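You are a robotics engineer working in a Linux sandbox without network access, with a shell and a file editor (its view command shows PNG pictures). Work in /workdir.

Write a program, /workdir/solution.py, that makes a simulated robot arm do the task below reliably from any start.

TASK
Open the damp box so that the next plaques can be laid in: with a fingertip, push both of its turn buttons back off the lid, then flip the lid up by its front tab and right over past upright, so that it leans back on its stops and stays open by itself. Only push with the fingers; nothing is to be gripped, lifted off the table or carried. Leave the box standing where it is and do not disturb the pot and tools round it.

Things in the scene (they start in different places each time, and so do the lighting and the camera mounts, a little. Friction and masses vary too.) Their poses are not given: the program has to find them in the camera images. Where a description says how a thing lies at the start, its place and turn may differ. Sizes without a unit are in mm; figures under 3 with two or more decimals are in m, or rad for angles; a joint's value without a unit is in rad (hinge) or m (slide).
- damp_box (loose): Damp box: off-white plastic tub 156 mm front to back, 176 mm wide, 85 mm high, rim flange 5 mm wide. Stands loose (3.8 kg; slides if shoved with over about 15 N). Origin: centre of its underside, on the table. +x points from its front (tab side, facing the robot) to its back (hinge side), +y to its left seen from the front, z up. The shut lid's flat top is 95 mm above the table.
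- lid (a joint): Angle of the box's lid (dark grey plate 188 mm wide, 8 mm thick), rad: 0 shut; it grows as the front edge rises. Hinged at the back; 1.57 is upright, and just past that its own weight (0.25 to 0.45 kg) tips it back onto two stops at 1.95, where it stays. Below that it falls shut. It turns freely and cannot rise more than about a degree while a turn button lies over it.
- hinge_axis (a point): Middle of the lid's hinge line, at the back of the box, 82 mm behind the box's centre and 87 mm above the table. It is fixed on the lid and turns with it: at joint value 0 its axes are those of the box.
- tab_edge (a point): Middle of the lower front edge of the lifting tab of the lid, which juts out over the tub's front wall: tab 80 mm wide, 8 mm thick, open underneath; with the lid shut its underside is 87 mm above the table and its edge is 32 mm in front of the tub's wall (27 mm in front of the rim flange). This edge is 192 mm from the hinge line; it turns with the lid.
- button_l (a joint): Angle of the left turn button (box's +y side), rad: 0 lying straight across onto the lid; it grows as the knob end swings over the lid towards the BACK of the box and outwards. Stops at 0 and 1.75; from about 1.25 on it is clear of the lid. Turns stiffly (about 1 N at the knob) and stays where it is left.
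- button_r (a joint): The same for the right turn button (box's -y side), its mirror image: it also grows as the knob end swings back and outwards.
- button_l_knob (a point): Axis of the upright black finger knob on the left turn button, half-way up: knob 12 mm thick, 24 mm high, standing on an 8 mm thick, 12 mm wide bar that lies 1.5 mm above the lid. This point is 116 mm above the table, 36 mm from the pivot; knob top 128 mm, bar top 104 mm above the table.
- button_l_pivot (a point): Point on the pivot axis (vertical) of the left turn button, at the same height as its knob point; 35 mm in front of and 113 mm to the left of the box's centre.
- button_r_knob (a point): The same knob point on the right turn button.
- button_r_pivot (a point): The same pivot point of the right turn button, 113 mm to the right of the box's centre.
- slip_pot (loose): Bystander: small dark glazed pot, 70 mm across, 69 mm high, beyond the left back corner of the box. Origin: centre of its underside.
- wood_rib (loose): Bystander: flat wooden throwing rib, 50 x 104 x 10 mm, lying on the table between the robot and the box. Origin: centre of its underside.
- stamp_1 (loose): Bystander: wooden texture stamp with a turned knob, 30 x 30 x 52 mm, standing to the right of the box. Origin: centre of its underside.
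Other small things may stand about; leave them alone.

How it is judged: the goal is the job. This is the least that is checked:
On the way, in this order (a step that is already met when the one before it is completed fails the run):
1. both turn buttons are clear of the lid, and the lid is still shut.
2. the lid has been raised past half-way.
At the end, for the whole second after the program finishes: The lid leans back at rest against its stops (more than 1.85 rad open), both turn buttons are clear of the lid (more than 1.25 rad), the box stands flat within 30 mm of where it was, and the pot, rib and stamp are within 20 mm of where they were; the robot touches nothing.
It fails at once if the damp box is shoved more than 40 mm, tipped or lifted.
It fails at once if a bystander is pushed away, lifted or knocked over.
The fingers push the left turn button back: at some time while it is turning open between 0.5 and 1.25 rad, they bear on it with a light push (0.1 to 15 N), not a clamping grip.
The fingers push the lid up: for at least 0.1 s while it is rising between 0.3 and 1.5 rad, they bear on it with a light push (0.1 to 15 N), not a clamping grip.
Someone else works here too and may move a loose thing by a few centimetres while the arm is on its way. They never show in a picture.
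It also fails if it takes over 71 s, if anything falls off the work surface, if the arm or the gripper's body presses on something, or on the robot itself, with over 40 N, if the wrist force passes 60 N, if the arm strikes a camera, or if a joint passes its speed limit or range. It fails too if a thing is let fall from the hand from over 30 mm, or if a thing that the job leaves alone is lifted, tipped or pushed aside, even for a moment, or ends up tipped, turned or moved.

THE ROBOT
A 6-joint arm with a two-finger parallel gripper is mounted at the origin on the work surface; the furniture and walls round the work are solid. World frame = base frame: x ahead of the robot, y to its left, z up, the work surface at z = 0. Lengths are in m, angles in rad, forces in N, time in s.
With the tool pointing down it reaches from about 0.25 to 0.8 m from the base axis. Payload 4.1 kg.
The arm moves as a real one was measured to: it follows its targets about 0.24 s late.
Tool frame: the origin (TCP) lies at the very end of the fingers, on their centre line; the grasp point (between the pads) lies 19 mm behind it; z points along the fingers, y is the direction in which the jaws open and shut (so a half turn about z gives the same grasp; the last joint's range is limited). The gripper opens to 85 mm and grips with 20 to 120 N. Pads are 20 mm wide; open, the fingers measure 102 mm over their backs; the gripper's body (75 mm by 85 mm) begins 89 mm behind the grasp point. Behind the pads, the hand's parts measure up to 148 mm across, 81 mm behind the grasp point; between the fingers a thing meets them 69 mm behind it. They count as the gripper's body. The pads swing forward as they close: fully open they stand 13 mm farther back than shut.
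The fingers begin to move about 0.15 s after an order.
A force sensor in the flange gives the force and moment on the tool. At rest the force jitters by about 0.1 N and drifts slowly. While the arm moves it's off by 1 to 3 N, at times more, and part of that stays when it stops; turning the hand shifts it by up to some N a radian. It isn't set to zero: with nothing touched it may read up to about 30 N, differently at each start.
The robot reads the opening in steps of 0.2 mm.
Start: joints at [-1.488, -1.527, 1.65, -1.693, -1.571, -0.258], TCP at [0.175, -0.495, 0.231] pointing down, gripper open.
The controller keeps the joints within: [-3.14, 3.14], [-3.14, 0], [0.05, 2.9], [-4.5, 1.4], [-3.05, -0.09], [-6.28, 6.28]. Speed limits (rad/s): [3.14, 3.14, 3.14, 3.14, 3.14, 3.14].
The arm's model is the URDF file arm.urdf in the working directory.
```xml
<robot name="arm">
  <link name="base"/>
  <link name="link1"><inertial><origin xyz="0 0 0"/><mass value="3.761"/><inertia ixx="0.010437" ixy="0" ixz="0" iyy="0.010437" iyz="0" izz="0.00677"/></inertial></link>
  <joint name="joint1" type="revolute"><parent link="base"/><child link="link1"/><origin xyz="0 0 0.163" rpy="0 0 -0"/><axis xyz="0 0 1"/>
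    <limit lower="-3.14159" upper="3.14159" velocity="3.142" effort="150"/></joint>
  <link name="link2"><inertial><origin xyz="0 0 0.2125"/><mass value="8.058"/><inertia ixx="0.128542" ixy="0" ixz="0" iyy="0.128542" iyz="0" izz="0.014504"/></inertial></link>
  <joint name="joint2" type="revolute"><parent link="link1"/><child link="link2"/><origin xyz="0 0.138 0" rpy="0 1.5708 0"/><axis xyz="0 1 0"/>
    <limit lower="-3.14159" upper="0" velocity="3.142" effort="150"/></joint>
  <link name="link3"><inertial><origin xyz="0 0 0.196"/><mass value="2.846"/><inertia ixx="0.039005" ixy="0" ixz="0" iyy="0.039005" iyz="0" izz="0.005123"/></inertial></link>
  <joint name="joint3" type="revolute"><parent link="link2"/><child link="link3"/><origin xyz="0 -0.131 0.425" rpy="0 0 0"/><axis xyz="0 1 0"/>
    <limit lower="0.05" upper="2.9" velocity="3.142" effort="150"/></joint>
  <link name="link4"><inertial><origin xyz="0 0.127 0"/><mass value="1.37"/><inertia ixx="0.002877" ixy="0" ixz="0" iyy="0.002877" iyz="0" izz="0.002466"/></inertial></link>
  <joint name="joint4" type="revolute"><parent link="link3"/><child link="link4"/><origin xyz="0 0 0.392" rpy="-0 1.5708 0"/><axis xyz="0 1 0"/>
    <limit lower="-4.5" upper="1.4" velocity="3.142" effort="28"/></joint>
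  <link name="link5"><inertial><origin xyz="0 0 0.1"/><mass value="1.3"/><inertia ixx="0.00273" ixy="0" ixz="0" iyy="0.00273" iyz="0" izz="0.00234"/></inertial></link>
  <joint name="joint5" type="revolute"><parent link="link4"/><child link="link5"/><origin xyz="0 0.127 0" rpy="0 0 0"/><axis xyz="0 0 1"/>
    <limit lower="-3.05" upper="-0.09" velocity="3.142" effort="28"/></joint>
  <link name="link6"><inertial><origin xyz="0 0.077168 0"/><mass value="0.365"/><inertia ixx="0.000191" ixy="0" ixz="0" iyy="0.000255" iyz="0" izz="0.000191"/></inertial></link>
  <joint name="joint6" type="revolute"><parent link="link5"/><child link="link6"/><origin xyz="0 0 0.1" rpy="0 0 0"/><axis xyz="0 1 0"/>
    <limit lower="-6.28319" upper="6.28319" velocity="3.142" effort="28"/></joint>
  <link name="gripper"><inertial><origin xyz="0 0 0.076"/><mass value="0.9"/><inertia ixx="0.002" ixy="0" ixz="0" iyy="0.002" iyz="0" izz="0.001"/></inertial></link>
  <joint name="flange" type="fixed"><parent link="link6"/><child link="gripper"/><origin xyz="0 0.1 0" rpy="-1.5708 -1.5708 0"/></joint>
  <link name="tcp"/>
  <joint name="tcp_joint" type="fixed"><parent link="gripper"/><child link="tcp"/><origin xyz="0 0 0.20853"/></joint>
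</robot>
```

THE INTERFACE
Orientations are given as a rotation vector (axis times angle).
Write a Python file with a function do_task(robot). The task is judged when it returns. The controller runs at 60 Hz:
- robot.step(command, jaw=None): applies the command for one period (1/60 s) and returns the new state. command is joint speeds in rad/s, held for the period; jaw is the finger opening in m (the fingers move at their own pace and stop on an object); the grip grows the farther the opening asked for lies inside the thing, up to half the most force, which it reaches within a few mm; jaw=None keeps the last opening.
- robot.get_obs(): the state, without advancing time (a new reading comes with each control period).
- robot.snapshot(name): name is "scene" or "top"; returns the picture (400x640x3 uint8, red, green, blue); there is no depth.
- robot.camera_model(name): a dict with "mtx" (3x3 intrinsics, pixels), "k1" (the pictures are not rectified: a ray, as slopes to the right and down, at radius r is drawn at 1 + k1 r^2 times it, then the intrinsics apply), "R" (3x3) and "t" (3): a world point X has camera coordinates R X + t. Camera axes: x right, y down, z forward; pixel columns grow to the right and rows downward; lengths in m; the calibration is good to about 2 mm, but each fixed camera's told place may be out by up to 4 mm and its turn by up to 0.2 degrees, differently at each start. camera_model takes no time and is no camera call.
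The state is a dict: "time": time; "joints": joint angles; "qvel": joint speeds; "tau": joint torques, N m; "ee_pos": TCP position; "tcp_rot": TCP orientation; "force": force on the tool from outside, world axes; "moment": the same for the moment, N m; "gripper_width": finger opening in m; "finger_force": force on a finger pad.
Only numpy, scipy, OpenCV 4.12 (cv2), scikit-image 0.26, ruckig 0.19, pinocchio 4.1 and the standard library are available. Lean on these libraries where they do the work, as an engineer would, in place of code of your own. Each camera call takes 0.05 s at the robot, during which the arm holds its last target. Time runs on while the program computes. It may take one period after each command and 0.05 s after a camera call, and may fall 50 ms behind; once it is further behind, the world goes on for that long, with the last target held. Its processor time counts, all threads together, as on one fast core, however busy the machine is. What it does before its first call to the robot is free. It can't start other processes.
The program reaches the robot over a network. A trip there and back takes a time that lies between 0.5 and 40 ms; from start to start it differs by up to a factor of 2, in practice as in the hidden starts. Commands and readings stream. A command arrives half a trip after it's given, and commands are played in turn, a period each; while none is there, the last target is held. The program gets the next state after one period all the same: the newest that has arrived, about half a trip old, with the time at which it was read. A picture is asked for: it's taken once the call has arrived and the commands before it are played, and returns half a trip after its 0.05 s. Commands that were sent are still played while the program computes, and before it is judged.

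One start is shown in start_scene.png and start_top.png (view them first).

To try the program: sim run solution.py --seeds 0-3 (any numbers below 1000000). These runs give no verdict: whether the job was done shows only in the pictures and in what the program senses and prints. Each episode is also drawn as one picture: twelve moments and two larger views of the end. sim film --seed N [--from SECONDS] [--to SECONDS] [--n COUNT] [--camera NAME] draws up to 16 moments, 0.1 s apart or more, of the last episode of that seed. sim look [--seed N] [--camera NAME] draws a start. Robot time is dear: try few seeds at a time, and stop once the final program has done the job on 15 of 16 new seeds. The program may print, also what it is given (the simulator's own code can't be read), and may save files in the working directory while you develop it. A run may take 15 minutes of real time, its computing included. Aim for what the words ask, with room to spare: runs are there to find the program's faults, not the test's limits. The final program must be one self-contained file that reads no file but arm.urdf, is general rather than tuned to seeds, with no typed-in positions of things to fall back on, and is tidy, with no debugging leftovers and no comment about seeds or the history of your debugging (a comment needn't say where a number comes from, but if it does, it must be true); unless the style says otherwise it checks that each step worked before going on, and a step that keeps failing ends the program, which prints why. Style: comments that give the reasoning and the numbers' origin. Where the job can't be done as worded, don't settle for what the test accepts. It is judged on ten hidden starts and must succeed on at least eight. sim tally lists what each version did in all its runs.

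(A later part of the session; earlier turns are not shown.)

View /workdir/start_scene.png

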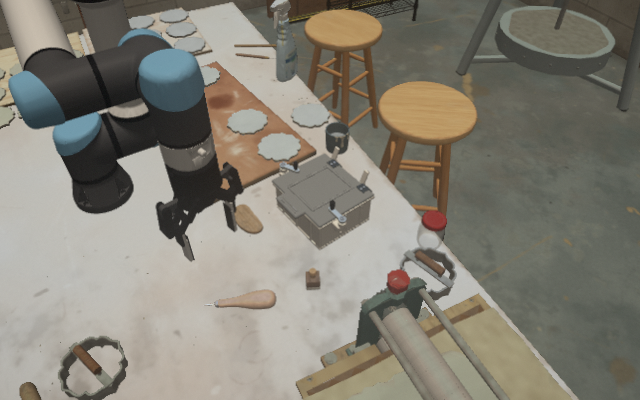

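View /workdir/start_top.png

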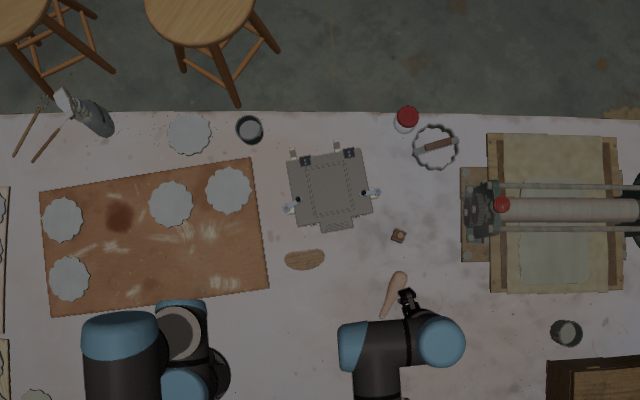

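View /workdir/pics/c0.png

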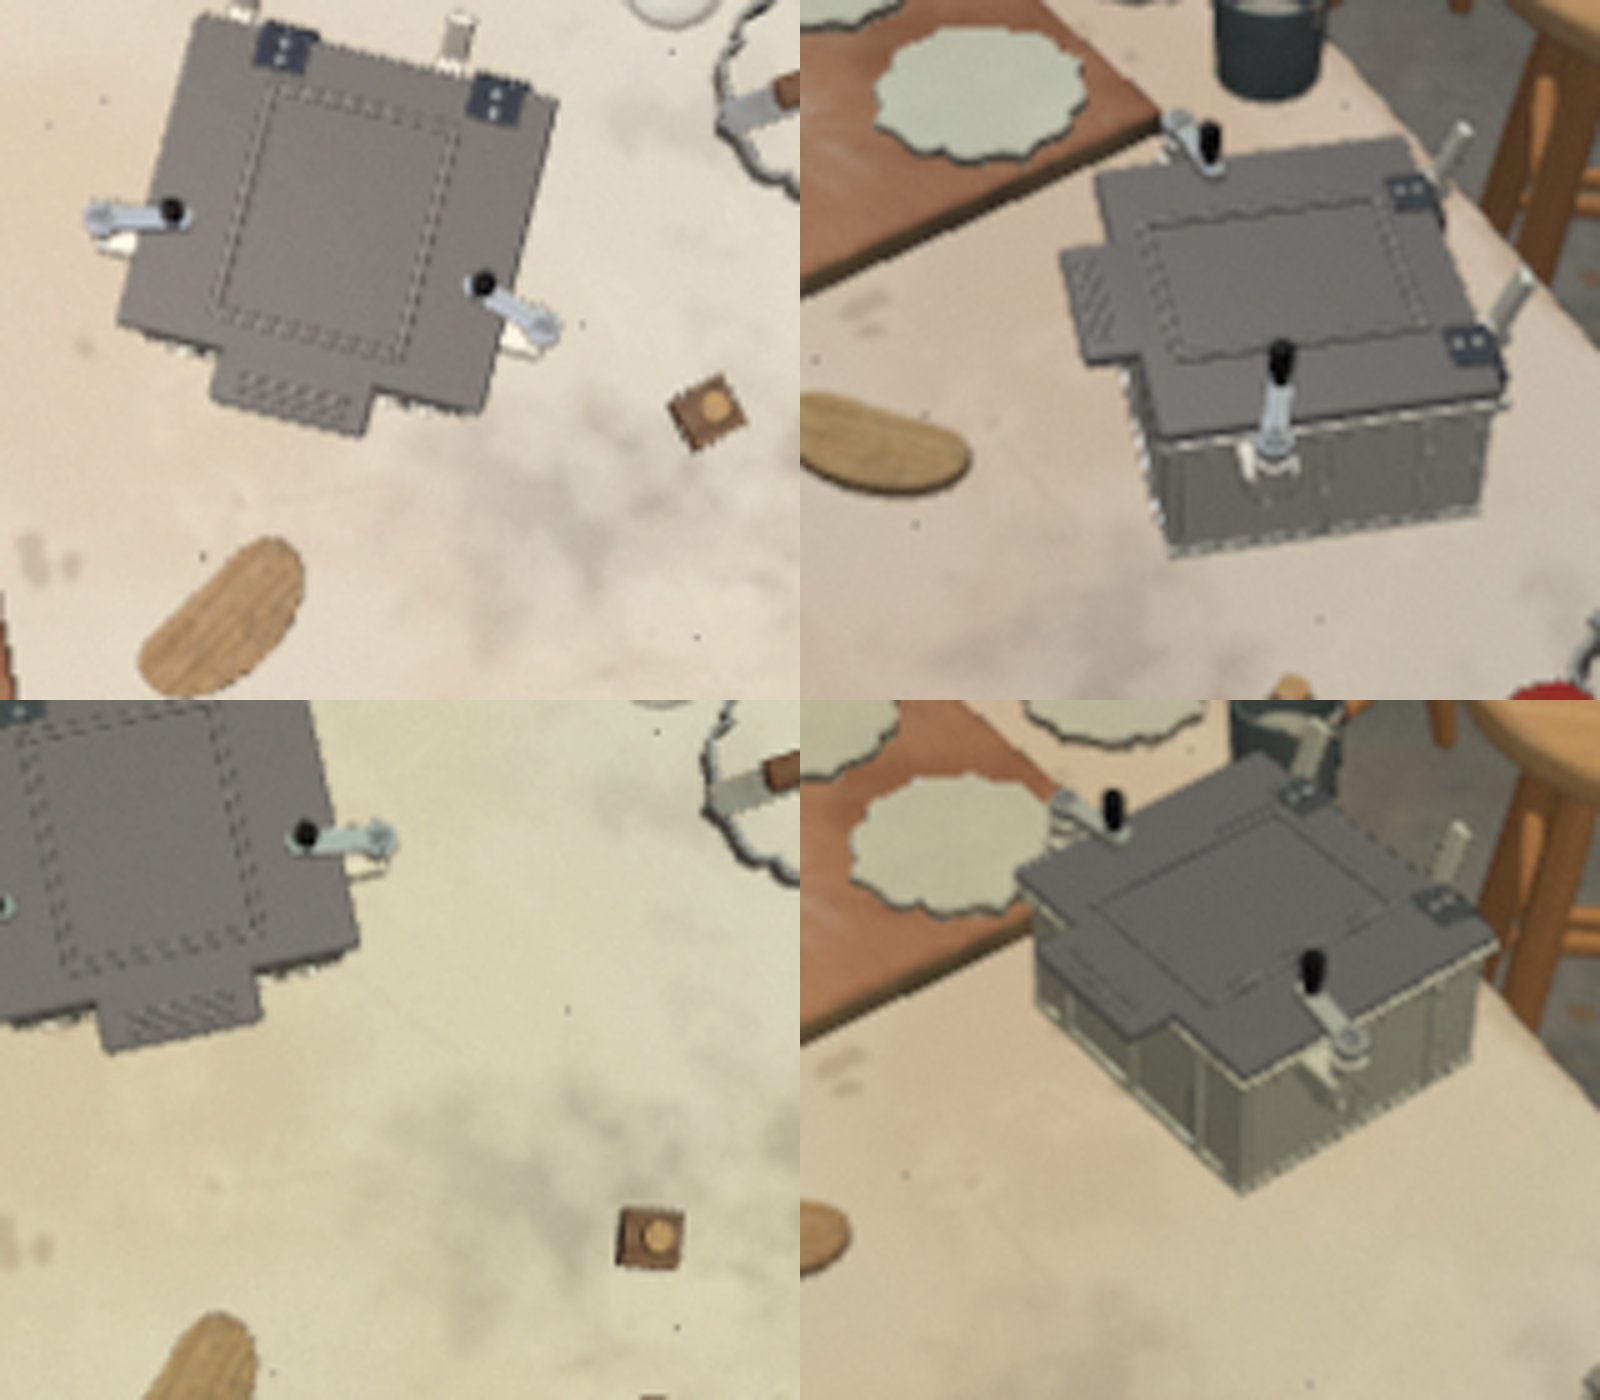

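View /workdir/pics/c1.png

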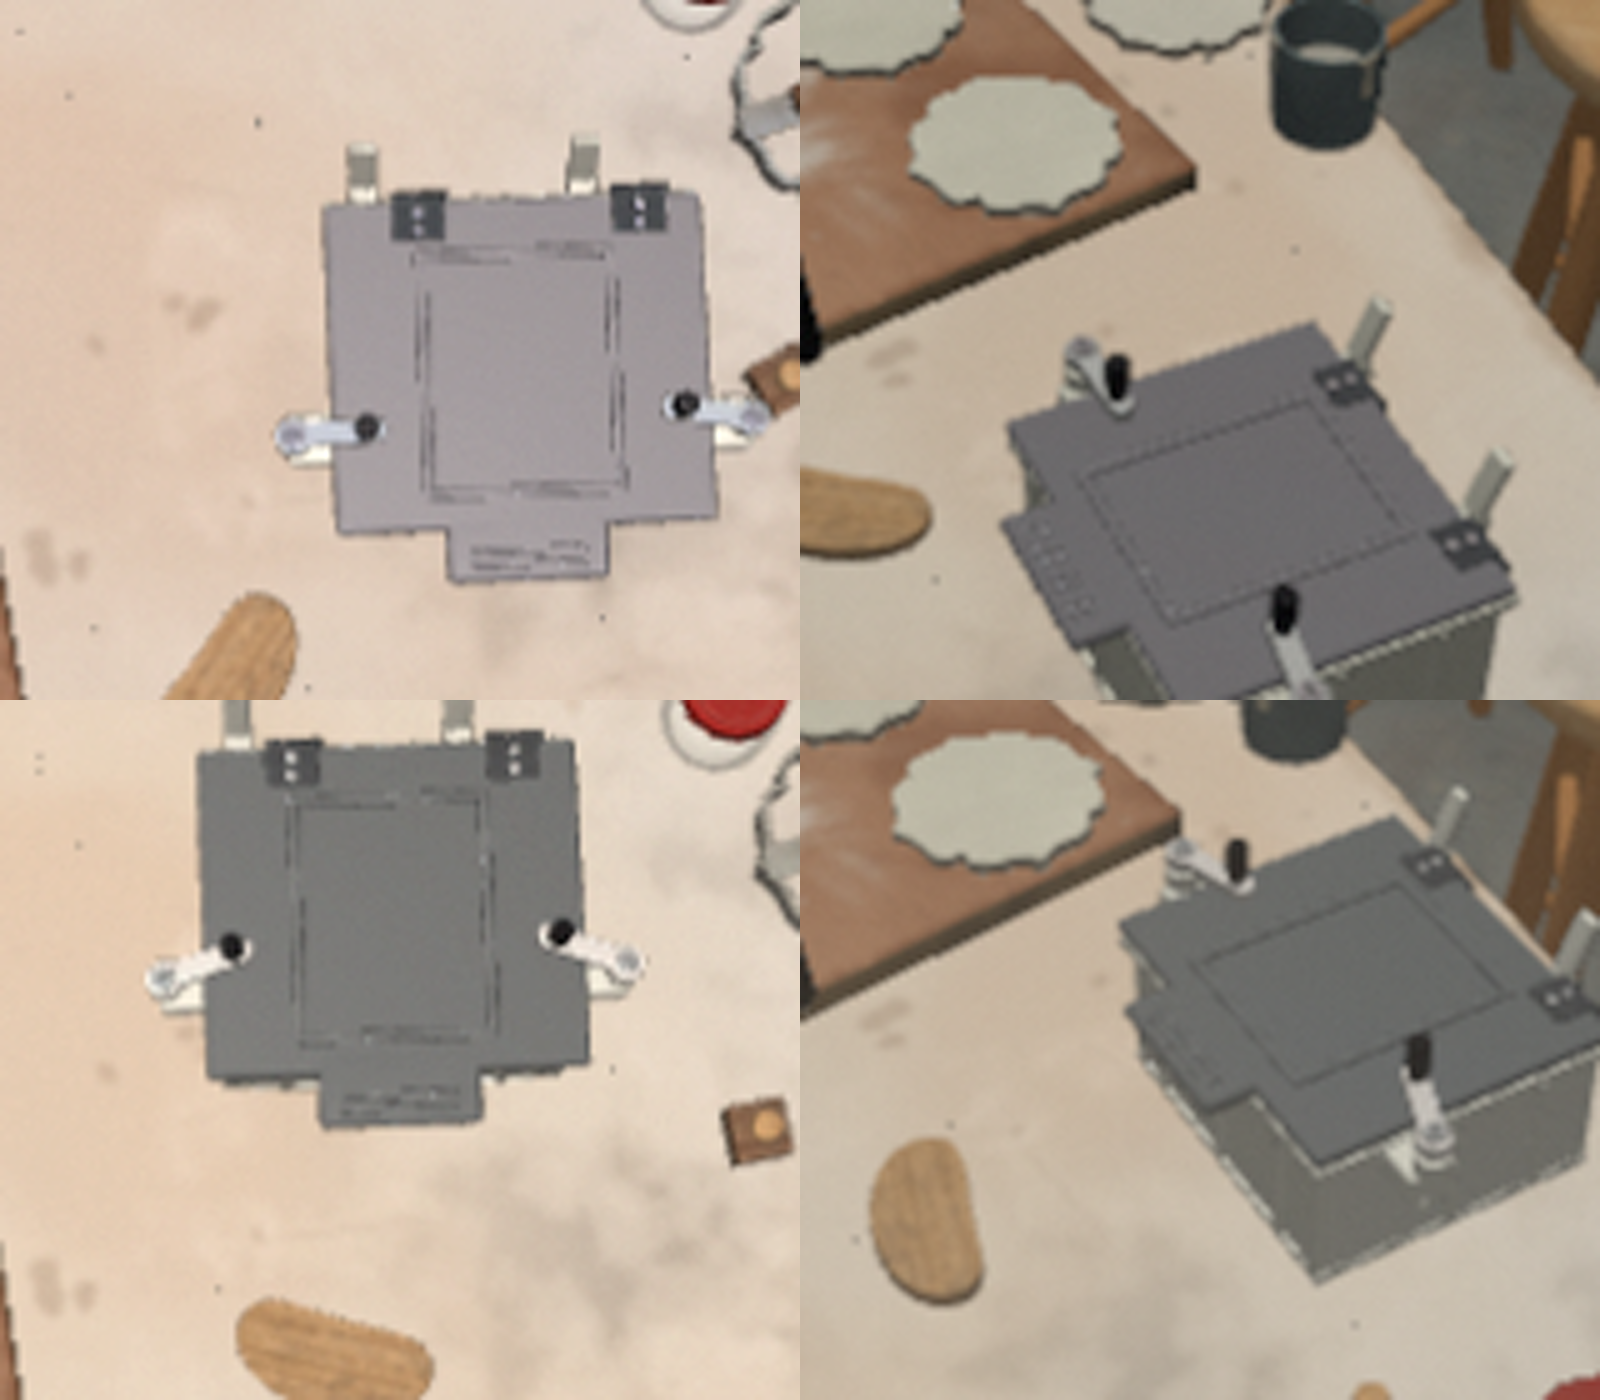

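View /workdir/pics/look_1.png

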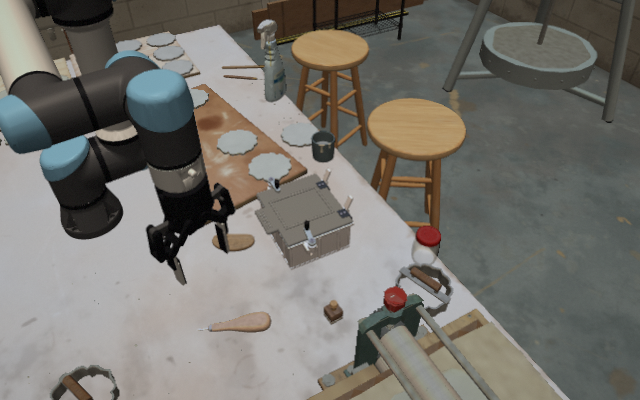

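```bash
cd /workdir; cat > dev/rect.py <<'E'
import pickle,glob,cv2,numpy as np
def proj(c,X):
    p=X@c["R"].T+c["t"]; s=p[...,:2]/p[...,2:]; s=s*(1+c["k1"]*(s**2).sum(-1,keepdims=True))
    return s*c["mtx"][0,0]+c["mtx"][:2,2]
rows=[]
for f in sorted(glob.glob("data/g*.pkl")):
    d=pickle.load(open(f,"rb")); r=[]
    for n in("top","scene"):
        c=d[n+"_cam"]; print(n,-c["R"].T@c["t"])
        x,y=np.meshgrid(0.70-np.arange(760)*.0005,-0.12-np.arange(860)*.0005,indexing="ij")
        u=proj(c,np.stack([x,y,0*x+.095],-1)).astype(np.float32)
        im=cv2.remap(d[n],u,None,cv2.INTER_CUBIC); im=np.clip(im*1.4,0,255).astype(np.uint8)
        im[::100,::4]=(255,0,0); im[::4,::100]=(255,0,0)
        r.append(im)
    rows.append(np.hstack(r))
cv2.imwrite("pics/c0.png",np.vstack(rows[:2])[...,::-1]);cv2.imwrite("pics/c1.png",np.vstack(rows[2:])[...,::-1])
E
python dev/rect.py
```

View /workdir/pics/c0.png

View /workdir/pics/c1.png

```text
top [ 0.29921381 -0.32290856  1.42241712]
scene [ 0.094447   -1.06797306  0.89974487]
top [ 0.31469517 -0.31634046  1.39578265]
scene [ 0.11377694 -1.04826099  0.89375434]
top [ 0.31469684 -0.32345919  1.41775594]
scene [ 0.10334921 -1.05674862  0.9038641 ]
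top [ 0.31244539 -0.30489489  1.39867841]
scene [ 0.09847106 -1.06606163  0.88916977]
```

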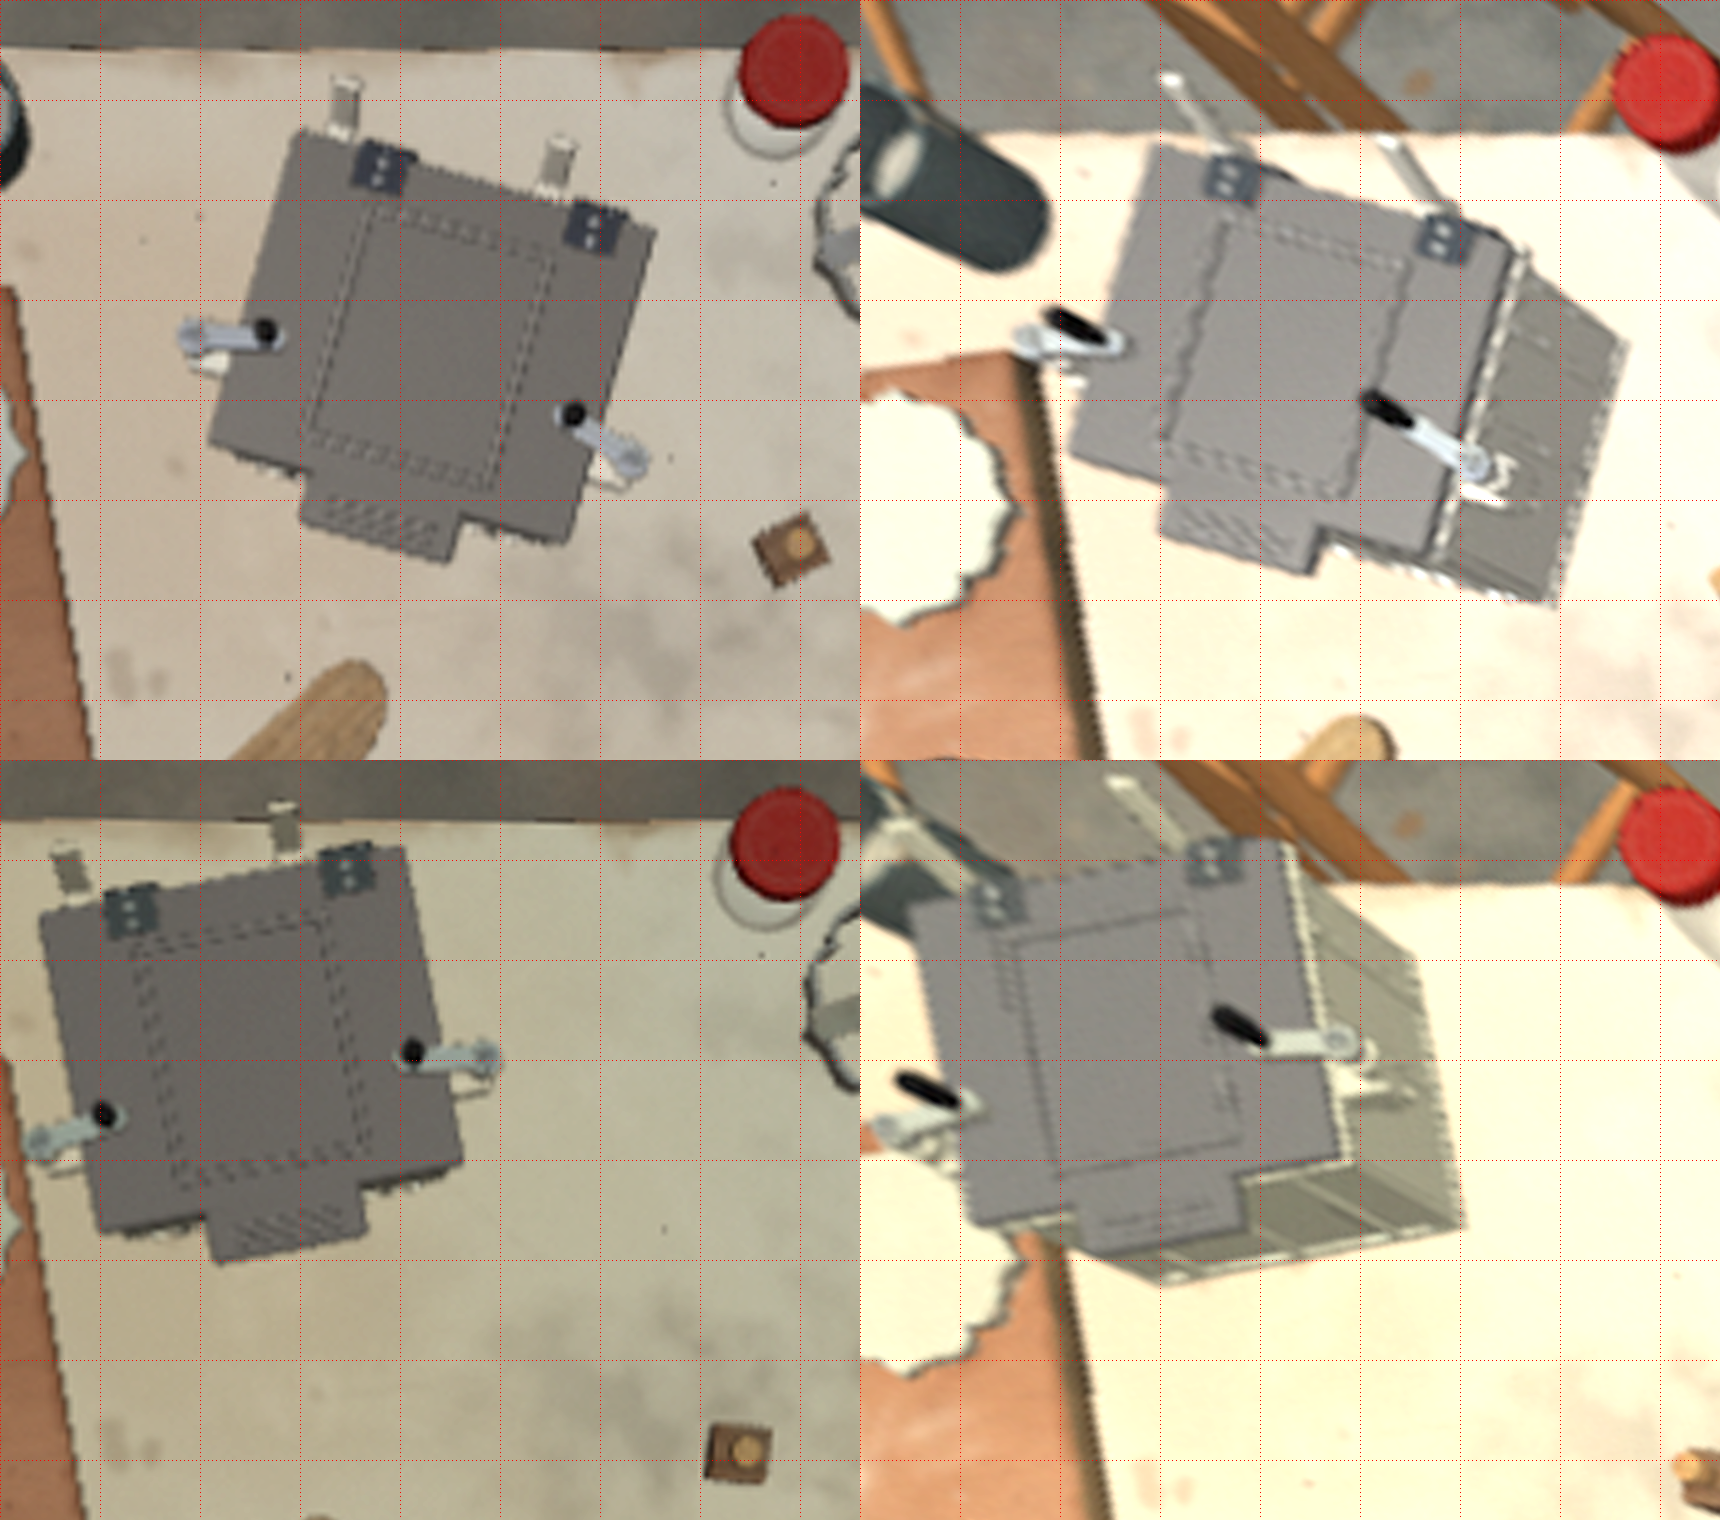

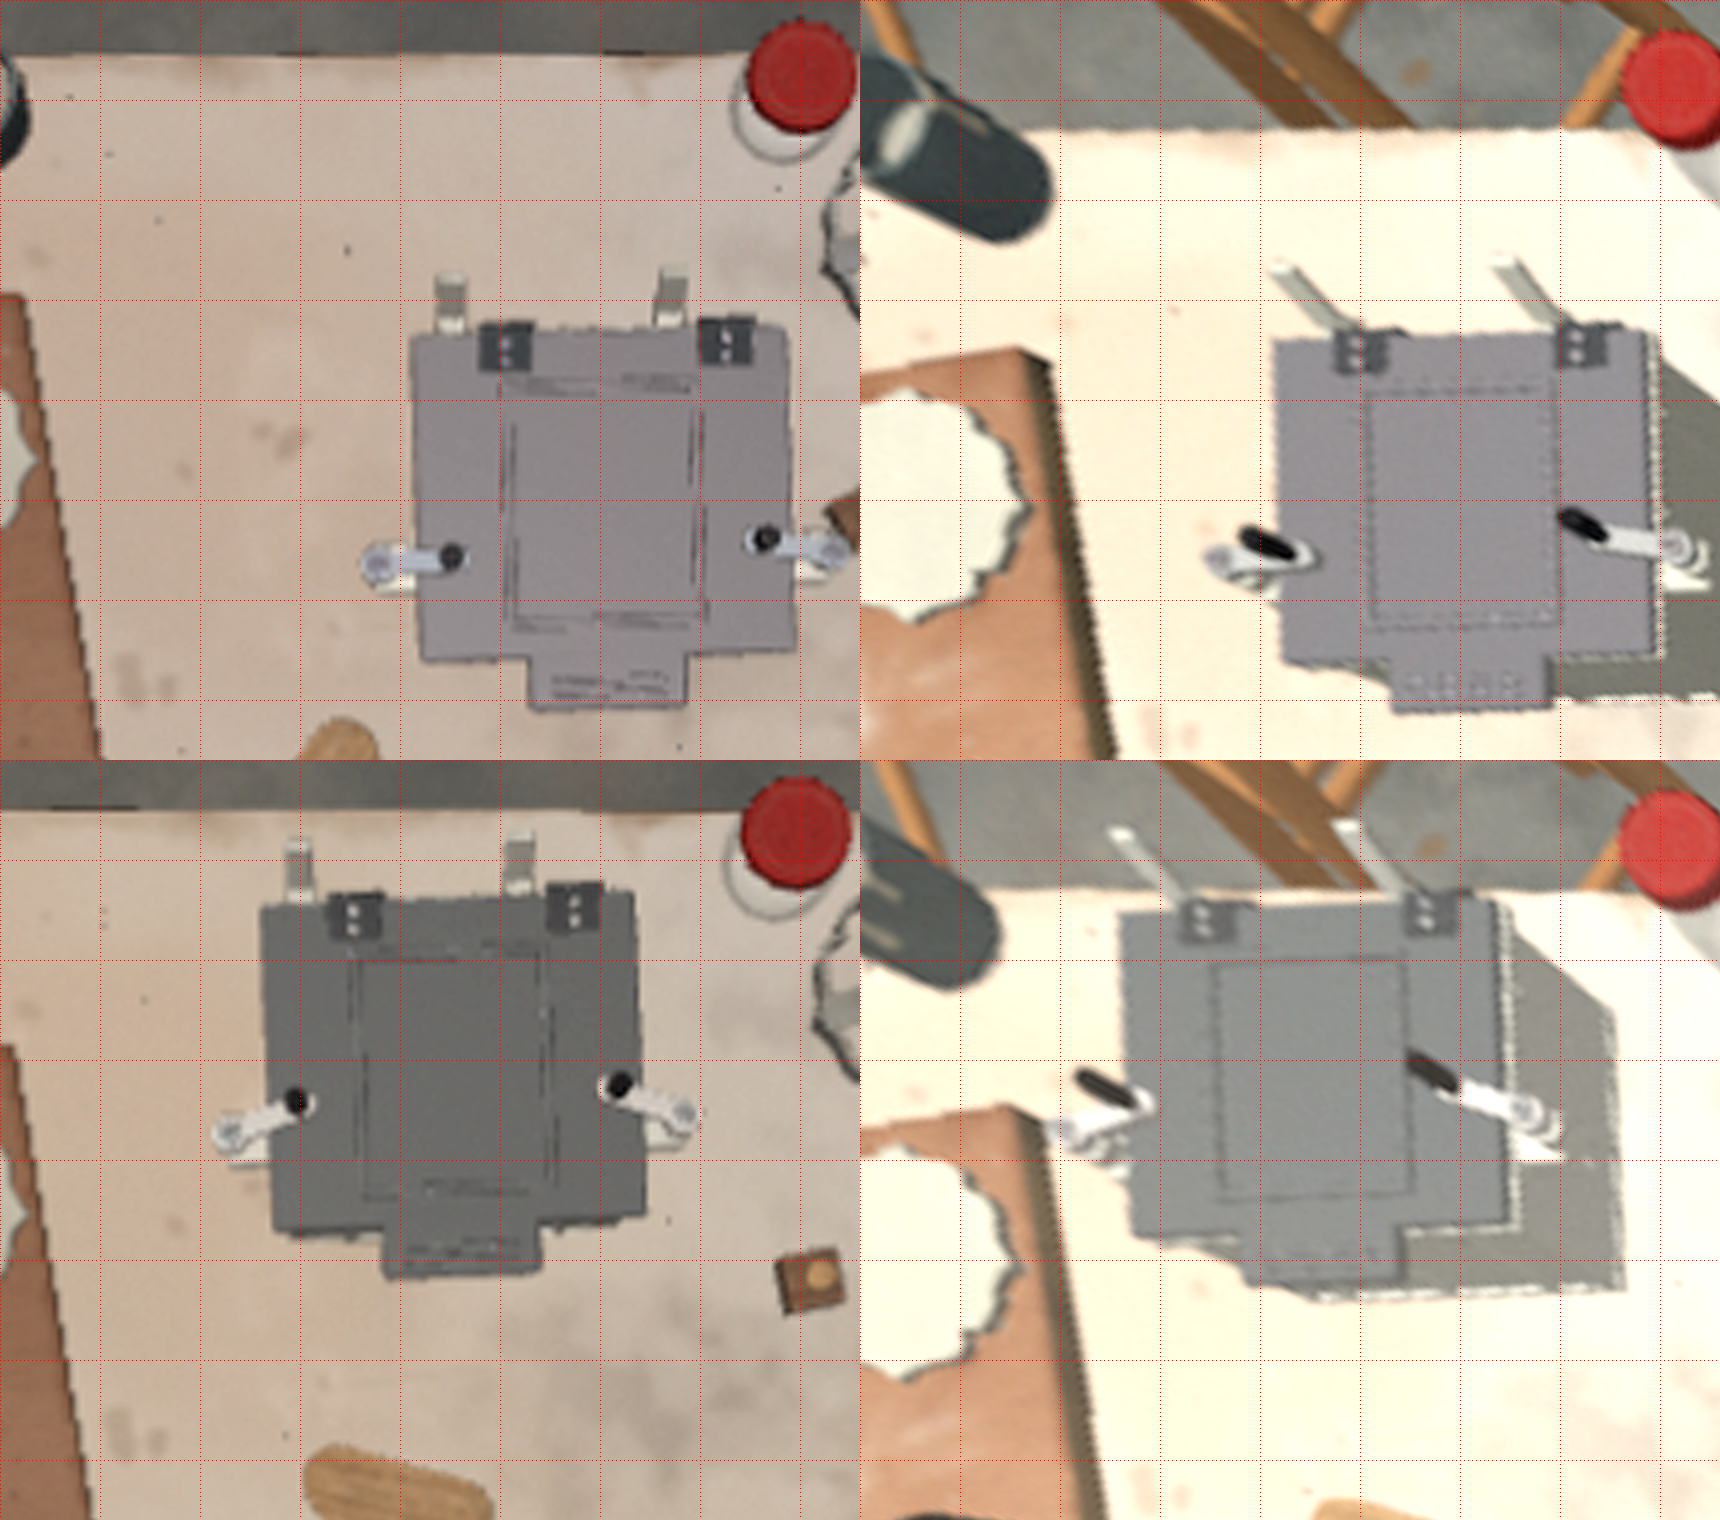

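```bash
cd /workdir; cat > solution.py <<'E'
"""Open the damp box: push both turn buttons off the lid, then flip the lid onto its stops.

The fingers stay shut throughout and are used as one flat-sided pusher.  The box is found
by its lid's outline in both cameras, and is looked at again just before every contact,
since someone may have moved it.  Every step is checked in the pictures afterwards.

Units are m, rad, s and N.  "Given" marks figures from the task description.
"""
from collections import deque

import cv2
import numpy as np
import pinocchio as pin
from scipy.ndimage import map_coordinates
from scipy.optimize import minimize
from scipy.spatial.transform import Rotation

cv2.setNumThreads(1)

# ---- The box, in its own frame (x to the back, y to the left); given unless noted ----
LID_TOP, LID_UNDERSIDE, LID_HALF_WIDTH = 0.095, 0.087, 0.094
LID_FRONT, LID_BACK = -0.084, 0.079      # measured in rectified pictures
HINGE = np.array([0.082, 0.0, LID_UNDERSIDE])
TAB_REACH, TAB_HALF_WIDTH = 0.192, 0.040
TAB_EDGE = HINGE[0] - TAB_REACH
LID_STOP, LID_OPEN = 1.95, 1.85
PIVOT_X, PIVOT_Y, KNOB_ARM, KNOB_RADIUS = -0.035, 0.113, 0.036, 0.006
BAR_TOP, KNOB_TOP = 0.104, 0.128
LEFT, RIGHT = 1, -1                      # sign of a button's y
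SIDE_NAME = {LEFT: "left", RIGHT: "right"}

# ---- The robot (given) ----
DT = 1 / 60
JOINT_MIN = np.array([-3.14, -3.14, 0.05, -4.5, -3.05, -6.28])
JOINT_MAX = np.array([3.14, 0.0, 2.9, 1.4, -0.09, 6.28])
PAD_HALF_WIDTH = 0.010
FINGER_THICKNESS = 0.0085                # (102 mm over the backs - 85 mm opening) / 2

# ---- How the job is done.  The margins allow for 8 mm of camera error, which is the
# ---- given 4 mm of place plus 0.2 degrees over the 1.3 m to the box.
JOINT_SPEED = 1.6          # half the limit
TIME_LIMIT = 71.0
TRIES = 3
BUMP_FORCE = 10.0          # over the work (1-3 N) plus sensor error (3 N); the box slides at 15
MOVED = 0.004              # a change of more than this between two looks is a real move
BUTTON_AIM = 1.52          # 8 mm is 0.22 rad at the knob: stays between clear (1.25) and stop (1.75)
BUTTON_CLEAR = 1.38        # 1.25 plus room for the error of reading the angle
KNOB_GAP = 0.012           # the finger comes down this far from the knob
PUSH_HEIGHT = BAR_TOP + 0.006
HOVER_HEIGHT = KNOB_TOP + 0.020
TRAVEL_HEIGHT = 0.20
LIFT_PITCH = np.radians(35)  # flat enough to get under the tab, steep enough to keep the hand high
LIFT_RADIUS = TAB_REACH - 0.015  # 15 mm in under the tab, which leaves 12 mm to the rim flange
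LIFT_START = -0.13         # here the finger's sloping upper side is still 12 mm below the tab
LIFT_END = 1.80            # well past upright, yet 26 mm short of pressing the lid on its stops


class Failure(Exception):
    """The job cannot be carried on."""


class Bump(Exception):
    """The hand met something that it should not have."""


def rot_z(angle):
    return Rotation.from_rotvec([0, 0, angle]).as_matrix()


def rot_y(angle):
    return Rotation.from_rotvec([0, angle, 0]).as_matrix()


def to_world(box, points):
    """Points of the box's frame in the world; box is (x, y, yaw)."""
    return np.asarray(points) @ rot_z(box[2]).T + [box[0], box[1], 0.0]


def shift_between(box_a, box_b):
    """The farthest that a point of the lid lies apart in two poses, roughly."""
    return np.hypot(*(box_a[:2] - box_b[:2])) + 0.1 * abs(box_a[2] - box_b[2])


def knob_place(side, angle):
    """Where a knob's axis stands in the box's frame (z = 0)."""
    return np.array([PIVOT_X + KNOB_ARM * np.sin(angle),
                     side * (PIVOT_Y - KNOB_ARM * np.cos(angle)), 0.0])


# =========================================== Arm ===========================================

class Arm:
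    """Moves the tool along Cartesian paths.  A pose is a pair (position, rotation matrix)."""

    def __init__(self, robot):
        self.robot = robot
        self.model = pin.buildModelFromUrdf("arm.urdf")
        self.data = self.model.createData()
        self.tcp = self.model.getFrameId("tcp")
        self.state = robot.get_obs()
        # The arm lags its target, so paths are planned from the target, not from the reading.
        self.target = np.array(self.state["joints"])

    def pose(self, joints=None):
        pin.framesForwardKinematics(self.model, self.data, self.target if joints is None else joints)
        placement = self.data.oMf[self.tcp]
        return placement.translation.copy(), placement.rotation.copy()

    def solve(self, pose, joints):
        """Inverse kinematics by Newton's method from nearby joint angles."""
        for _ in range(20):
            position, rotation = self.pose(joints)
            error = np.r_[pose[0] - position, pin.log3(pose[1] @ rotation.T)]
            if np.abs(error).max() < 1e-5:
                if np.all((joints > JOINT_MIN + 0.03) & (joints < JOINT_MAX - 0.03)):
                    return joints
                break
            jacobian = pin.computeFrameJacobian(self.model, self.data, joints, self.tcp,
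                                                pin.LOCAL_WORLD_ALIGNED)
            joints = joints + np.linalg.solve(jacobian, error)
        raise Failure(f"the hand cannot reach {np.round(pose[0], 3)}")

    def step(self, next_target):
        self.state = self.robot.step((next_target - self.target) / DT, jaw=0.0)
        self.target = next_target

    def wait(self, seconds):
        for _ in range(round(seconds / DT)):
            self.step(self.target)

    def caught_up(self):
        return np.abs(self.state["joints"] - self.target).max() < 1e-3

    def plan(self, path, seconds):
        """Joint targets, a period apart, for path(0..1) with a minimum-jerk time law."""
        while True:
            u = np.linspace(0, 1, int(seconds / DT) + 2)
            plan = [self.target]
            for s in (10 * u**3 - 15 * u**4 + 6 * u**5)[1:]:
                plan.append(self.solve(path(s), plan[-1]))
            excess = np.abs(np.diff(plan, axis=0)).max() / DT / JOINT_SPEED
            if excess <= 1:
                return plan[1:]
            seconds *= 1.05 * excess

    def follow(self, path, seconds, guarded=False):
        """Run a path and wait for the arm to catch up.  If guarded, back off at a bump."""
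        plan = self.plan(path, seconds)
        # The sensor has an offset that wanders, so a bump is a rise within half a second.
        recent = deque([self.state] * 30, maxlen=30)
        for k, joints in enumerate(plan + plan[-1:] * 60):
            if k >= len(plan) and self.caught_up():
                return
            self.step(joints)
            recent.append(self.state)
            force = np.mean([recent[i]["force"] for i in (-3, -2, -1)], axis=0)
            rise = np.linalg.norm(force - recent[0]["force"])
            if guarded and rise > BUMP_FORCE:
                self.recoil(recent[-12]["joints"])
                raise Bump(f"unexpected force of {rise:.0f} N")
        raise Failure("the arm does not arrive at its target")

    def recoil(self, joints):
        """Take the target, which runs ahead of the arm, back to where the arm just was."""
        periods = max(6, int(np.abs(joints - self.target).max() / JOINT_SPEED / DT) + 1)
        for target in np.linspace(self.target, joints, periods + 1)[1:]:
            self.step(target)
        self.wait(0.4)

    def move(self, pose, speed=0.2, guarded=False):
        """Straight line at the given mean speed, turning at no more than 1 rad/s on average."""
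        position, rotation = self.pose()
        line, turn = pose[0] - position, pin.log3(pose[1] @ rotation.T)
        seconds = max(0.5, np.linalg.norm(line) / speed, np.linalg.norm(turn))
        self.follow(lambda s: (position + s * line, pin.exp3(s * turn) @ rotation), seconds, guarded)

    def rise_to(self, height):
        position, rotation = self.pose()
        if position[2] < height - 0.001:
            self.move((np.r_[position[:2], height], rotation), speed=0.1)

    def spheres(self):
        """(centre, radius) pairs that generously cover the arm, to mask it in the pictures."""
        tip, rotation = self.pose(np.array(self.state["joints"]))
        joint = [self.data.oMi[i].translation.copy() for i in range(2, 7)]
        elbow = self.data.oMi[2].act(np.array([0, 0, 0.425]))   # upper arm's length in the URDF
        along = rotation[:, 2]
        chain = [(joint[0], 0.08), (elbow, 0.075), (joint[1], 0.07), (joint[2], 0.065),
                 (joint[3], 0.065), (joint[4], 0.065), (tip - 0.09 * along, 0.065),
                 (tip - 0.045 * along, 0.035), (tip, 0.02)]
        return [(a + s * (b - a), ra + s * (rb - ra))
                for (a, ra), (b, rb) in zip(chain, chain[1:]) for s in np.linspace(0, 1, 12)]


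# ========================================== Vision ==========================================

OUTLINE_Z = LID_TOP - 0.002   # the scene camera sees a little of the lid's sides as well
CELL = 0.002                  # size of a map cell, about one pixel of the cameras
MAP_HALF = 0.14               # a map must reach this far round the box's centre to hold the lid


def lid_outline():
    """Points 4 mm apart round the shut lid, and their outward normals, in the box's frame."""
    half = [(LID_BACK, LID_HALF_WIDTH), (LID_FRONT, LID_HALF_WIDTH),
            (LID_FRONT, TAB_HALF_WIDTH), (TAB_EDGE, TAB_HALF_WIDTH)]
    corners = np.array(half + [(x, -y) for x, y in reversed(half)])
    points, normals = [], []
    for a, b in zip(corners, np.roll(corners, -1, axis=0)):
        length = np.linalg.norm(b - a)
        along = (b - a) / length
        for s in np.linspace(0.004, length - 0.004, round(length / 0.004) - 1):
            points.append([*(a + s * along), OUTLINE_Z])
            normals.append([along[1], -along[0], 0.0])
    return np.array(points), np.array(normals)


OUTLINE, NORMALS = lid_outline()


class View:
    """One picture, with its camera and with the arm masked out."""

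    def __init__(self, picture, camera, spheres):
        self.camera = camera
        # Logarithms turn the lighting into an offset, which drops out of every contrast.
        self.colour = np.log(picture.astype(np.float32) + 10)
        self.grey = self.colour.mean(axis=2)
        free = np.ones(picture.shape[:2], np.uint8)
        for centre, radius in spheres:
            depth = (camera["R"] @ centre + camera["t"])[2]
            u, v = np.round(self.project(centre)).astype(int)
            cv2.circle(free, (int(u), int(v)), int(camera["mtx"][0, 0] * radius / depth) + 1, 0, -1)
        self.free = free.astype(np.float32)

    def project(self, points):
        camera = self.camera
        local = points @ camera["R"].T + camera["t"]
        slopes = local[..., :2] / local[..., 2:]
        # Far outside the picture the distortion law folds back; the cap keeps such points out.
        r2 = np.minimum((slopes**2).sum(axis=-1, keepdims=True), 1.0)
        return slopes * (1 + camera["k1"] * r2) * np.diag(camera["mtx"])[:2] + camera["mtx"][:2, 2]

    def sample(self, image, points):
        """The image's values at a 2-D array of world points."""
        return cv2.remap(image, self.project(points).astype(np.float32), None, cv2.INTER_LINEAR)


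class EdgeMap:
    """Brightness gradients of some views on the lid's plane, round a centre."""

    def __init__(self, views, centre, reach):
        self.origin = np.asarray(centre) - reach - MAP_HALF
        ticks = np.arange(0, 2 * (reach + MAP_HALF), CELL)
        x, y = np.meshgrid(self.origin[0] + ticks, self.origin[1] + ticks, indexing="ij")
        plane = np.dstack([x, y, np.full_like(x, OUTLINE_Z)])
        self.edges = np.zeros((*x.shape, 2), np.float32)
        self.seen = np.zeros(x.shape, np.float32)
        for view in views:
            grey = cv2.GaussianBlur(view.sample(view.grey, plane), None, 1.0)
            gradient = np.dstack(np.gradient(grey))
            free = view.sample(view.free, plane)
            # Saturated, so that a whole outline counts for more than a few harsh edges.
            self.edges += gradient * (free / (np.linalg.norm(gradient, axis=2) + 0.08))[..., None]
            self.seen += free

    def search(self, yaws):
        """Best pose on the grid for a dark lid on a brighter ground."""
        half = round(MAP_HALF / CELL)
        best_score, best = -np.inf, None
        for yaw in yaws:
            template = np.zeros((2 * half + 1, 2 * half + 1, 2), np.float32)
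            cells = np.round((OUTLINE @ rot_z(yaw).T)[:, :2] / CELL).astype(int) + half
            template[cells[:, 0], cells[:, 1]] = (NORMALS @ rot_z(yaw).T)[:, :2]
            _, score, _, (j, i) = cv2.minMaxLoc(cv2.matchTemplate(self.edges, template, cv2.TM_CCORR))
            if score > best_score:
                best_score, best = score, np.r_[self.origin + (np.array([i, j]) + half) * CELL, yaw]
        return best

    def at_outline(self, image, box):
        cells = (to_world(box, OUTLINE)[:, :2] - self.origin) / CELL
        return map_coordinates(image, cells.T, order=1)

    def support(self, box):
        """For each outline point, how much the picture brightens outwards there."""
        normals = NORMALS @ rot_z(box[2]).T
        return sum(self.at_outline(self.edges[..., k], box) * normals[:, k] for k in (0, 1))

    def refine(self, box):
        simplex = box + np.vstack([np.zeros(3), np.diag([CELL, CELL, 0.02])])
        return minimize(lambda pose: -self.support(pose).sum(), box, method="Nelder-Mead",
                        options=dict(initial_simplex=simplex, xatol=2e-4, fatol=0.01)).x

    def trust(self, box):
        """Mean support of the visible outline; the lesser of its two directions, as the pose
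        needs both.  A direction with under 15 points (60 mm) in view gives none."""
        support, seen = self.support(box), self.at_outline(self.seen, box)
        across = np.abs(NORMALS[:, 0]) > 0.5
        return min(support[part].sum() / seen[part].sum() if seen[part].sum() >= 15 else 0.0
                   for part in (across, ~across))


class Eyes:
    """Keeps the box's pose and reads its joints from the latest pair of pictures."""

    MIN_TRUST = 0.25

    def __init__(self, robot, arm):
        self.robot, self.arm = robot, arm
        self.cameras = {name: {key: np.array(value) for key, value in robot.camera_model(name).items()}
                        for name in ("top", "scene")}
        self.views, self.box = [], None

    def snap(self):
        spheres = self.arm.spheres()
        self.views = [View(self.robot.snapshot(name), camera, spheres)
                      for name, camera in self.cameras.items()]

    def find_box(self):
        """Search all of the bench in the top camera's view that the arm can reach."""
        self.snap()
        top = self.cameras["top"]
        whole = EdgeMap(self.views[:1], (-top["R"].T @ top["t"])[:2], 0.5)
        rough = whole.search(np.arange(-1.2, 1.21, 0.05))   # the tab faces the robot
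        maps = [EdgeMap([view], rough[:2], 0.02) for view in self.views]
        poses = [edges.refine(edges.search(rough[2] + np.arange(-2, 3) * 0.02)) for edges in maps]
        if maps[0].trust(poses[0]) < self.MIN_TRUST or shift_between(*poses) > 0.025:
            raise Failure("no shut box is to be seen in both cameras")
        # The cameras' errors are independent, so their mean is better than either.  The top one
        # counts more as the slanting one also turns an error of height into one of place.
        self.box = np.average(poses, axis=0, weights=[0.6, 0.4])
        self.box[2] = poses[0][2]
        # From now on both cameras are made to agree, so either can fill in for the other.
        for camera, pose in zip(self.cameras.values(), poses):
            camera["t"] = camera["t"] + camera["R"] @ np.r_[pose[:2] - self.box[:2], 0.0]

    def track_box(self):
        """Look again.  True if the shut lid is seen; self.box is then up to date."""
        self.snap()
        edges = EdgeMap(self.views, self.box[:2], 0.08)
        box = edges.refine(edges.search(self.box[2] + np.arange(-10, 11) * 0.04))
        if edges.trust(box) < self.MIN_TRUST:
            return False
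        # Small changes are only noise from the arm hiding a part of the outline.
        if shift_between(box, self.box) > MOVED:
            self.box = box
        return True

    def button_angle(self, side):
        """The angle at which the knob's place is darkest; None if no black knob is in view."""
        angles = np.arange(-0.1, 1.86, 0.01)
        body = [(0.003 * np.cos(a), 0.003 * np.sin(a), z)
                for a in np.arange(6) * np.pi / 3 for z in (0.112, 0.118, 0.124)]
        knobs = to_world(self.box, np.array([knob_place(side, a) + body for a in angles]))
        lid = to_world(self.box, OUTLINE[None] * [0.7, 0.7, 1])
        darkness = [np.median(view.sample(view.grey, lid)) - view.sample(view.grey, knobs).mean(axis=1)
                    for view in self.views if view.sample(view.free, knobs).min() > 0.5]
        if not darkness or np.mean(darkness, axis=0).max() < 0.3:
            return None
        return angles[np.mean(darkness, axis=0).argmax()]

    def lid_angle(self):
        """The angle at which the lid's outline lies best on colour edges, of either sign."""
        angles = np.arange(0, 2.15, 0.01)
        turns = np.array([rot_y(a).T for a in angles])
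        points = to_world(self.box, (OUTLINE - HINGE) @ turns + HINGE)
        normals = NORMALS @ turns @ rot_z(self.box[2]).T
        score = np.zeros(len(angles))
        for view in self.views:
            inner, outer = (view.sample(view.colour, points + d * normals) for d in (-0.003, 0.003))
            contrast = np.linalg.norm(outer - inner, axis=2)
            score += (contrast / (contrast + 0.2) * view.sample(view.free, points)).mean(axis=1)
        return angles[score.argmax()]


# ========================================== The job ==========================================

def hand_down(heading):
    """Fingers straight down, the back of one of them facing the heading."""
    return rot_z(heading) @ np.array([[0.0, -1, 0], [-1, 0, 0], [0, 0, -1]])


def button_pose(box, side, angle, gap=0.0, height=PUSH_HEIGHT):
    """The back of a finger square behind the knob.  The hand turns with the button, so the
    push is always along the knob's way and nothing has to slide."""
    way = np.array([np.cos(angle), side * np.sin(angle), 0.0])
    tip = knob_place(side, angle) - (KNOB_RADIUS + FINGER_THICKNESS + gap) * way + [0, 0, height]
    return to_world(box, tip), hand_down(box[2] + side * angle)


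def lift_pose(box, angle, back=0.0, up=0.0):
    """The fingertips' upper corner on the underside of a lid open by this angle.  The jaws lie
    side by side, which keeps the wide knuckles away from both lid and table."""
    rotation = rot_y(LIFT_PITCH - np.pi / 2) @ hand_down(np.pi / 2)
    corner = HINGE + rot_y(angle) @ [-LIFT_RADIUS, 0, 0]
    tip = corner - PAD_HALF_WIDTH * rotation[:, 0] + [-back, 0, up]
    return to_world(box, tip), rot_z(box[2]) @ rotation


class Job:
    def __init__(self, robot):
        self.arm = Arm(robot)
        self.eyes = Eyes(robot, self.arm)

    def report(self, text):
        print(f"{self.arm.state['time']:5.1f} s: {text}")

    def need_time(self, seconds, what):
        if self.arm.state["time"] + seconds > TIME_LIMIT:
            raise Failure(f"no time is left to {what}")

    def stand_back(self):
        """Go up, and in front of the box, where the arm hides it from neither camera."""
        box = self.eyes.box
        self.arm.rise_to(HOVER_HEIGHT + 0.02)
        self.arm.move((to_world(box, [-0.22, 0, TRAVEL_HEIGHT]), hand_down(box[2])))

    def see_shut_box(self):
        for _ in range(TRIES):
            if self.eyes.track_box():
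                return
            self.arm.wait(0.3)
        raise Failure("the box is no longer seen with its lid shut")

    def read_button(self, side):
        for _ in range(TRIES):
            self.see_shut_box()
            angle = self.eyes.button_angle(side)
            if angle is not None:
                return angle
            self.stand_back()
        raise Failure(f"the {SIDE_NAME[side]} button's knob cannot be seen")

    def box_in_place(self):
        """Look from close by: is the box still where the hand was aimed?"""
        before = self.eyes.box
        if not self.eyes.track_box():
            self.report("the box is not to be seen from here")
            return False
        if shift_between(before, self.eyes.box) > 0:
            self.report(f"the box has moved to {np.round(self.eyes.box, 3)}")
            return False
        return True

    def push_button(self, side, start, end):
        """One stroke.  False if it was given up before the end."""
        arm, box = self.arm, self.eyes.box
        arm.move(button_pose(box, side, start, KNOB_GAP, HOVER_HEIGHT))
        if not self.box_in_place():
            return False
        try:
            arm.move(button_pose(box, side, start, KNOB_GAP), speed=0.03, guarded=True)
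            arm.move(button_pose(box, side, start), speed=0.02, guarded=True)
            arm.follow(lambda s: button_pose(box, side, start + s * (end - start)),
                       1.0 + end - start, guarded=True)
            # Let go before rising, so as not to drag the knob upwards.
            arm.move(button_pose(box, side, end, 0.006), guarded=True)
        except Bump as bump:
            self.report(f"{bump} at the {SIDE_NAME[side]} button")
            return False
        return True

    def clear_button(self, side):
        name, aim = SIDE_NAME[side], BUTTON_AIM
        angle = self.read_button(side)
        for _ in range(TRIES + 1):
            self.report(f"{name} button at {angle:.2f} rad")
            if angle >= BUTTON_CLEAR:
                return
            self.need_time(10, f"push the {name} button")
            finished = self.push_button(side, angle, aim)
            self.stand_back()
            angle = self.read_button(side)
            if finished:
                # What a whole stroke fell short by is camera error: add it to the next one.
                aim = min(aim + BUTTON_AIM - angle, BUTTON_AIM + 0.25)
        if angle < BUTTON_CLEAR:
            raise Failure(f"the {name} button stays at {angle:.2f} rad")

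    def flip_lid(self):
        """One try, ending with the hand drawn back in front of the box."""
        arm, box = self.arm, self.eyes.box
        arm.move(lift_pose(box, LIFT_START, back=0.07, up=0.08))
        if not self.box_in_place():
            return
        try:
            arm.move(lift_pose(box, LIFT_START, back=0.04), speed=0.08, guarded=True)
            if self.box_in_place():
                arm.move(lift_pose(box, LIFT_START), speed=0.03, guarded=True)
                arm.follow(lambda s: lift_pose(box, LIFT_START + s * (LIFT_END - LIFT_START)),
                           5.5, guarded=True)
                arm.move(lift_pose(box, LIFT_END, back=0.30))
                return
        except Bump as bump:
            self.report(f"{bump} at the lid")
        self.back_out(box)

    def back_out(self, box):
        """Leave a broken-off lift: down the arc, so that the lid is laid shut, then out."""
        position, rotation = self.arm.pose()
        corner = (position + PAD_HALF_WIDTH * rotation[:, 0] - to_world(box, HINGE)) @ rot_z(box[2])
        angle = np.arctan2(corner[2], -corner[0])
        if angle > LIFT_START + 0.03 and np.hypot(corner[0], corner[2]) < TAB_REACH:
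            self.arm.follow(lambda s: lift_pose(box, angle + s * (LIFT_START - angle)), 1.5 + 2 * angle)
            position = self.arm.pose()[0]
        self.arm.move((position - rot_z(box[2]) @ [0.05, 0, 0], rotation), speed=0.08)
        self.arm.rise_to(HOVER_HEIGHT)

    def open_lid(self):
        for _ in range(TRIES + 1):
            self.need_time(14, "lift the lid")
            self.flip_lid()
            self.arm.wait(0.5)      # the lid comes to rest
            self.eyes.snap()
            angle = self.eyes.lid_angle()
            self.report(f"lid at {angle:.2f} rad")
            if angle > LID_OPEN:
                return
            self.see_shut_box()
        raise Failure("the lid does not stay open")

    def run(self):
        self.eyes.find_box()
        self.report(f"box at {np.round(self.eyes.box, 3)}")
        # The arm starts on the right, so that button comes first.
        for side in (RIGHT, LEFT):
            self.clear_button(side)
        self.open_lid()


def do_task(robot):
    job = Job(robot)
    try:
        job.run()
        job.report("the box is open")
    except Failure as failure:
        job.report(f"giving up: {failure}")
E
cat > dev/off.py <<'E'
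import sys,pickle,glob,time; sys.path.insert(0,".")
from solution import *
import solution as S
class Fake:
    def __init__(s,d): s.d=d; s.q=np.array(d["obs"]["joints"]); s.t=0; s.log=[]
    def get_obs(s): return dict(s.d["obs"],joints=s.q.copy(),time=s.t)
    def snapshot(s,n): return s.d[n]
    def camera_model(s,n): return s.d[n+"_cam"]
    def step(s,v,jaw=None): s.q=s.q+v*DT; s.t+=DT; s.log.append(s.q); return s.get_obs()
if __name__=="__main__":
  for f in sorted(glob.glob("data/g*.pkl")):
    r=Fake(pickle.load(open(f,"rb"))); j=Job(r); e=j.eyes
    t=time.process_time(); e.find_box(); t1=time.process_time(); ok=e.track_box(); t2=time.process_time()
    print(e.box.round(4),ok,round(t1-t,2),round(t2-t1,2),[EdgeMap([v],e.box[:2],.02).trust(e.box).round(2) for v in e.views],e.button_angle(1),e.button_angle(-1),e.lid_angle(),
      [(c["R"].T@(c["t"]-r.d[n+"_cam"]["t"])*1000).round(1)[:2] for n,c in e.cameras.items()])
    j.box_in_place=lambda:True
    for s in(-1,1): j.push_button(s,0.1,1.52); j.stand_back()
    j.flip_lid(); L=np.array(r.log); print(r.t,L.min(0).round(2),L.max(0).round(2))
E
python dev/off.py
```

```text
[ 0.5317 -0.3359 -0.2756] True 0.84 0.09 [np.float64(0.43), np.float64(0.31)] 0.21999999999999983 0.2799999999999998 0.0 [array([ 1.2, -0.2]), array([-1.8,  0.3])]
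29.21666666666629 [-1.68 -2.28  1.38 -3.6  -1.57 -1.28] [-0.63 -1.13  2.78 -1.69 -0.63  2.47]
[ 0.5583 -0.2483  0.1865] False 0.77 0.09 [np.float64(0.41), np.float64(0.07)] 0.5699999999999997 0.4299999999999997 0.0 [array([2.6, 3.2]), array([-3.9, -4.8])]
30.06666666666624 [-1.58 -1.95  1.36 -2.78 -1.57 -1.91] [-0.52 -1.12  2.52 -1.57 -0.61  2.17]
[ 0.4553 -0.421   0.0257] True 0.78 0.09 [np.float64(0.32), np.float64(0.34)] 0.00999999999999994 0.1599999999999999 0.0 [array([ 0. , -0.3]), array([-0.1,  0.4])]
28.949999999999637 [-1.84 -1.79  1.29 -2.57 -1.57 -2.06] [-0.86 -1.07  2.31 -1.48 -0.61  2.03]
[ 0.5496 -0.3465  0.0413] True 0.79 0.09 [np.float64(0.45), np.float64(0.34)] 0.34999999999999976 0.3899999999999998 0.0 [array([ 0.9, -0.3]), array([-1.4,  0.4])]
29.199999999999623 [-1.63 -1.83  1.22 -2.88 -1.57 -1.74] [-0.65 -1.03  2.45 -1.69 -0.61  2.19]
```

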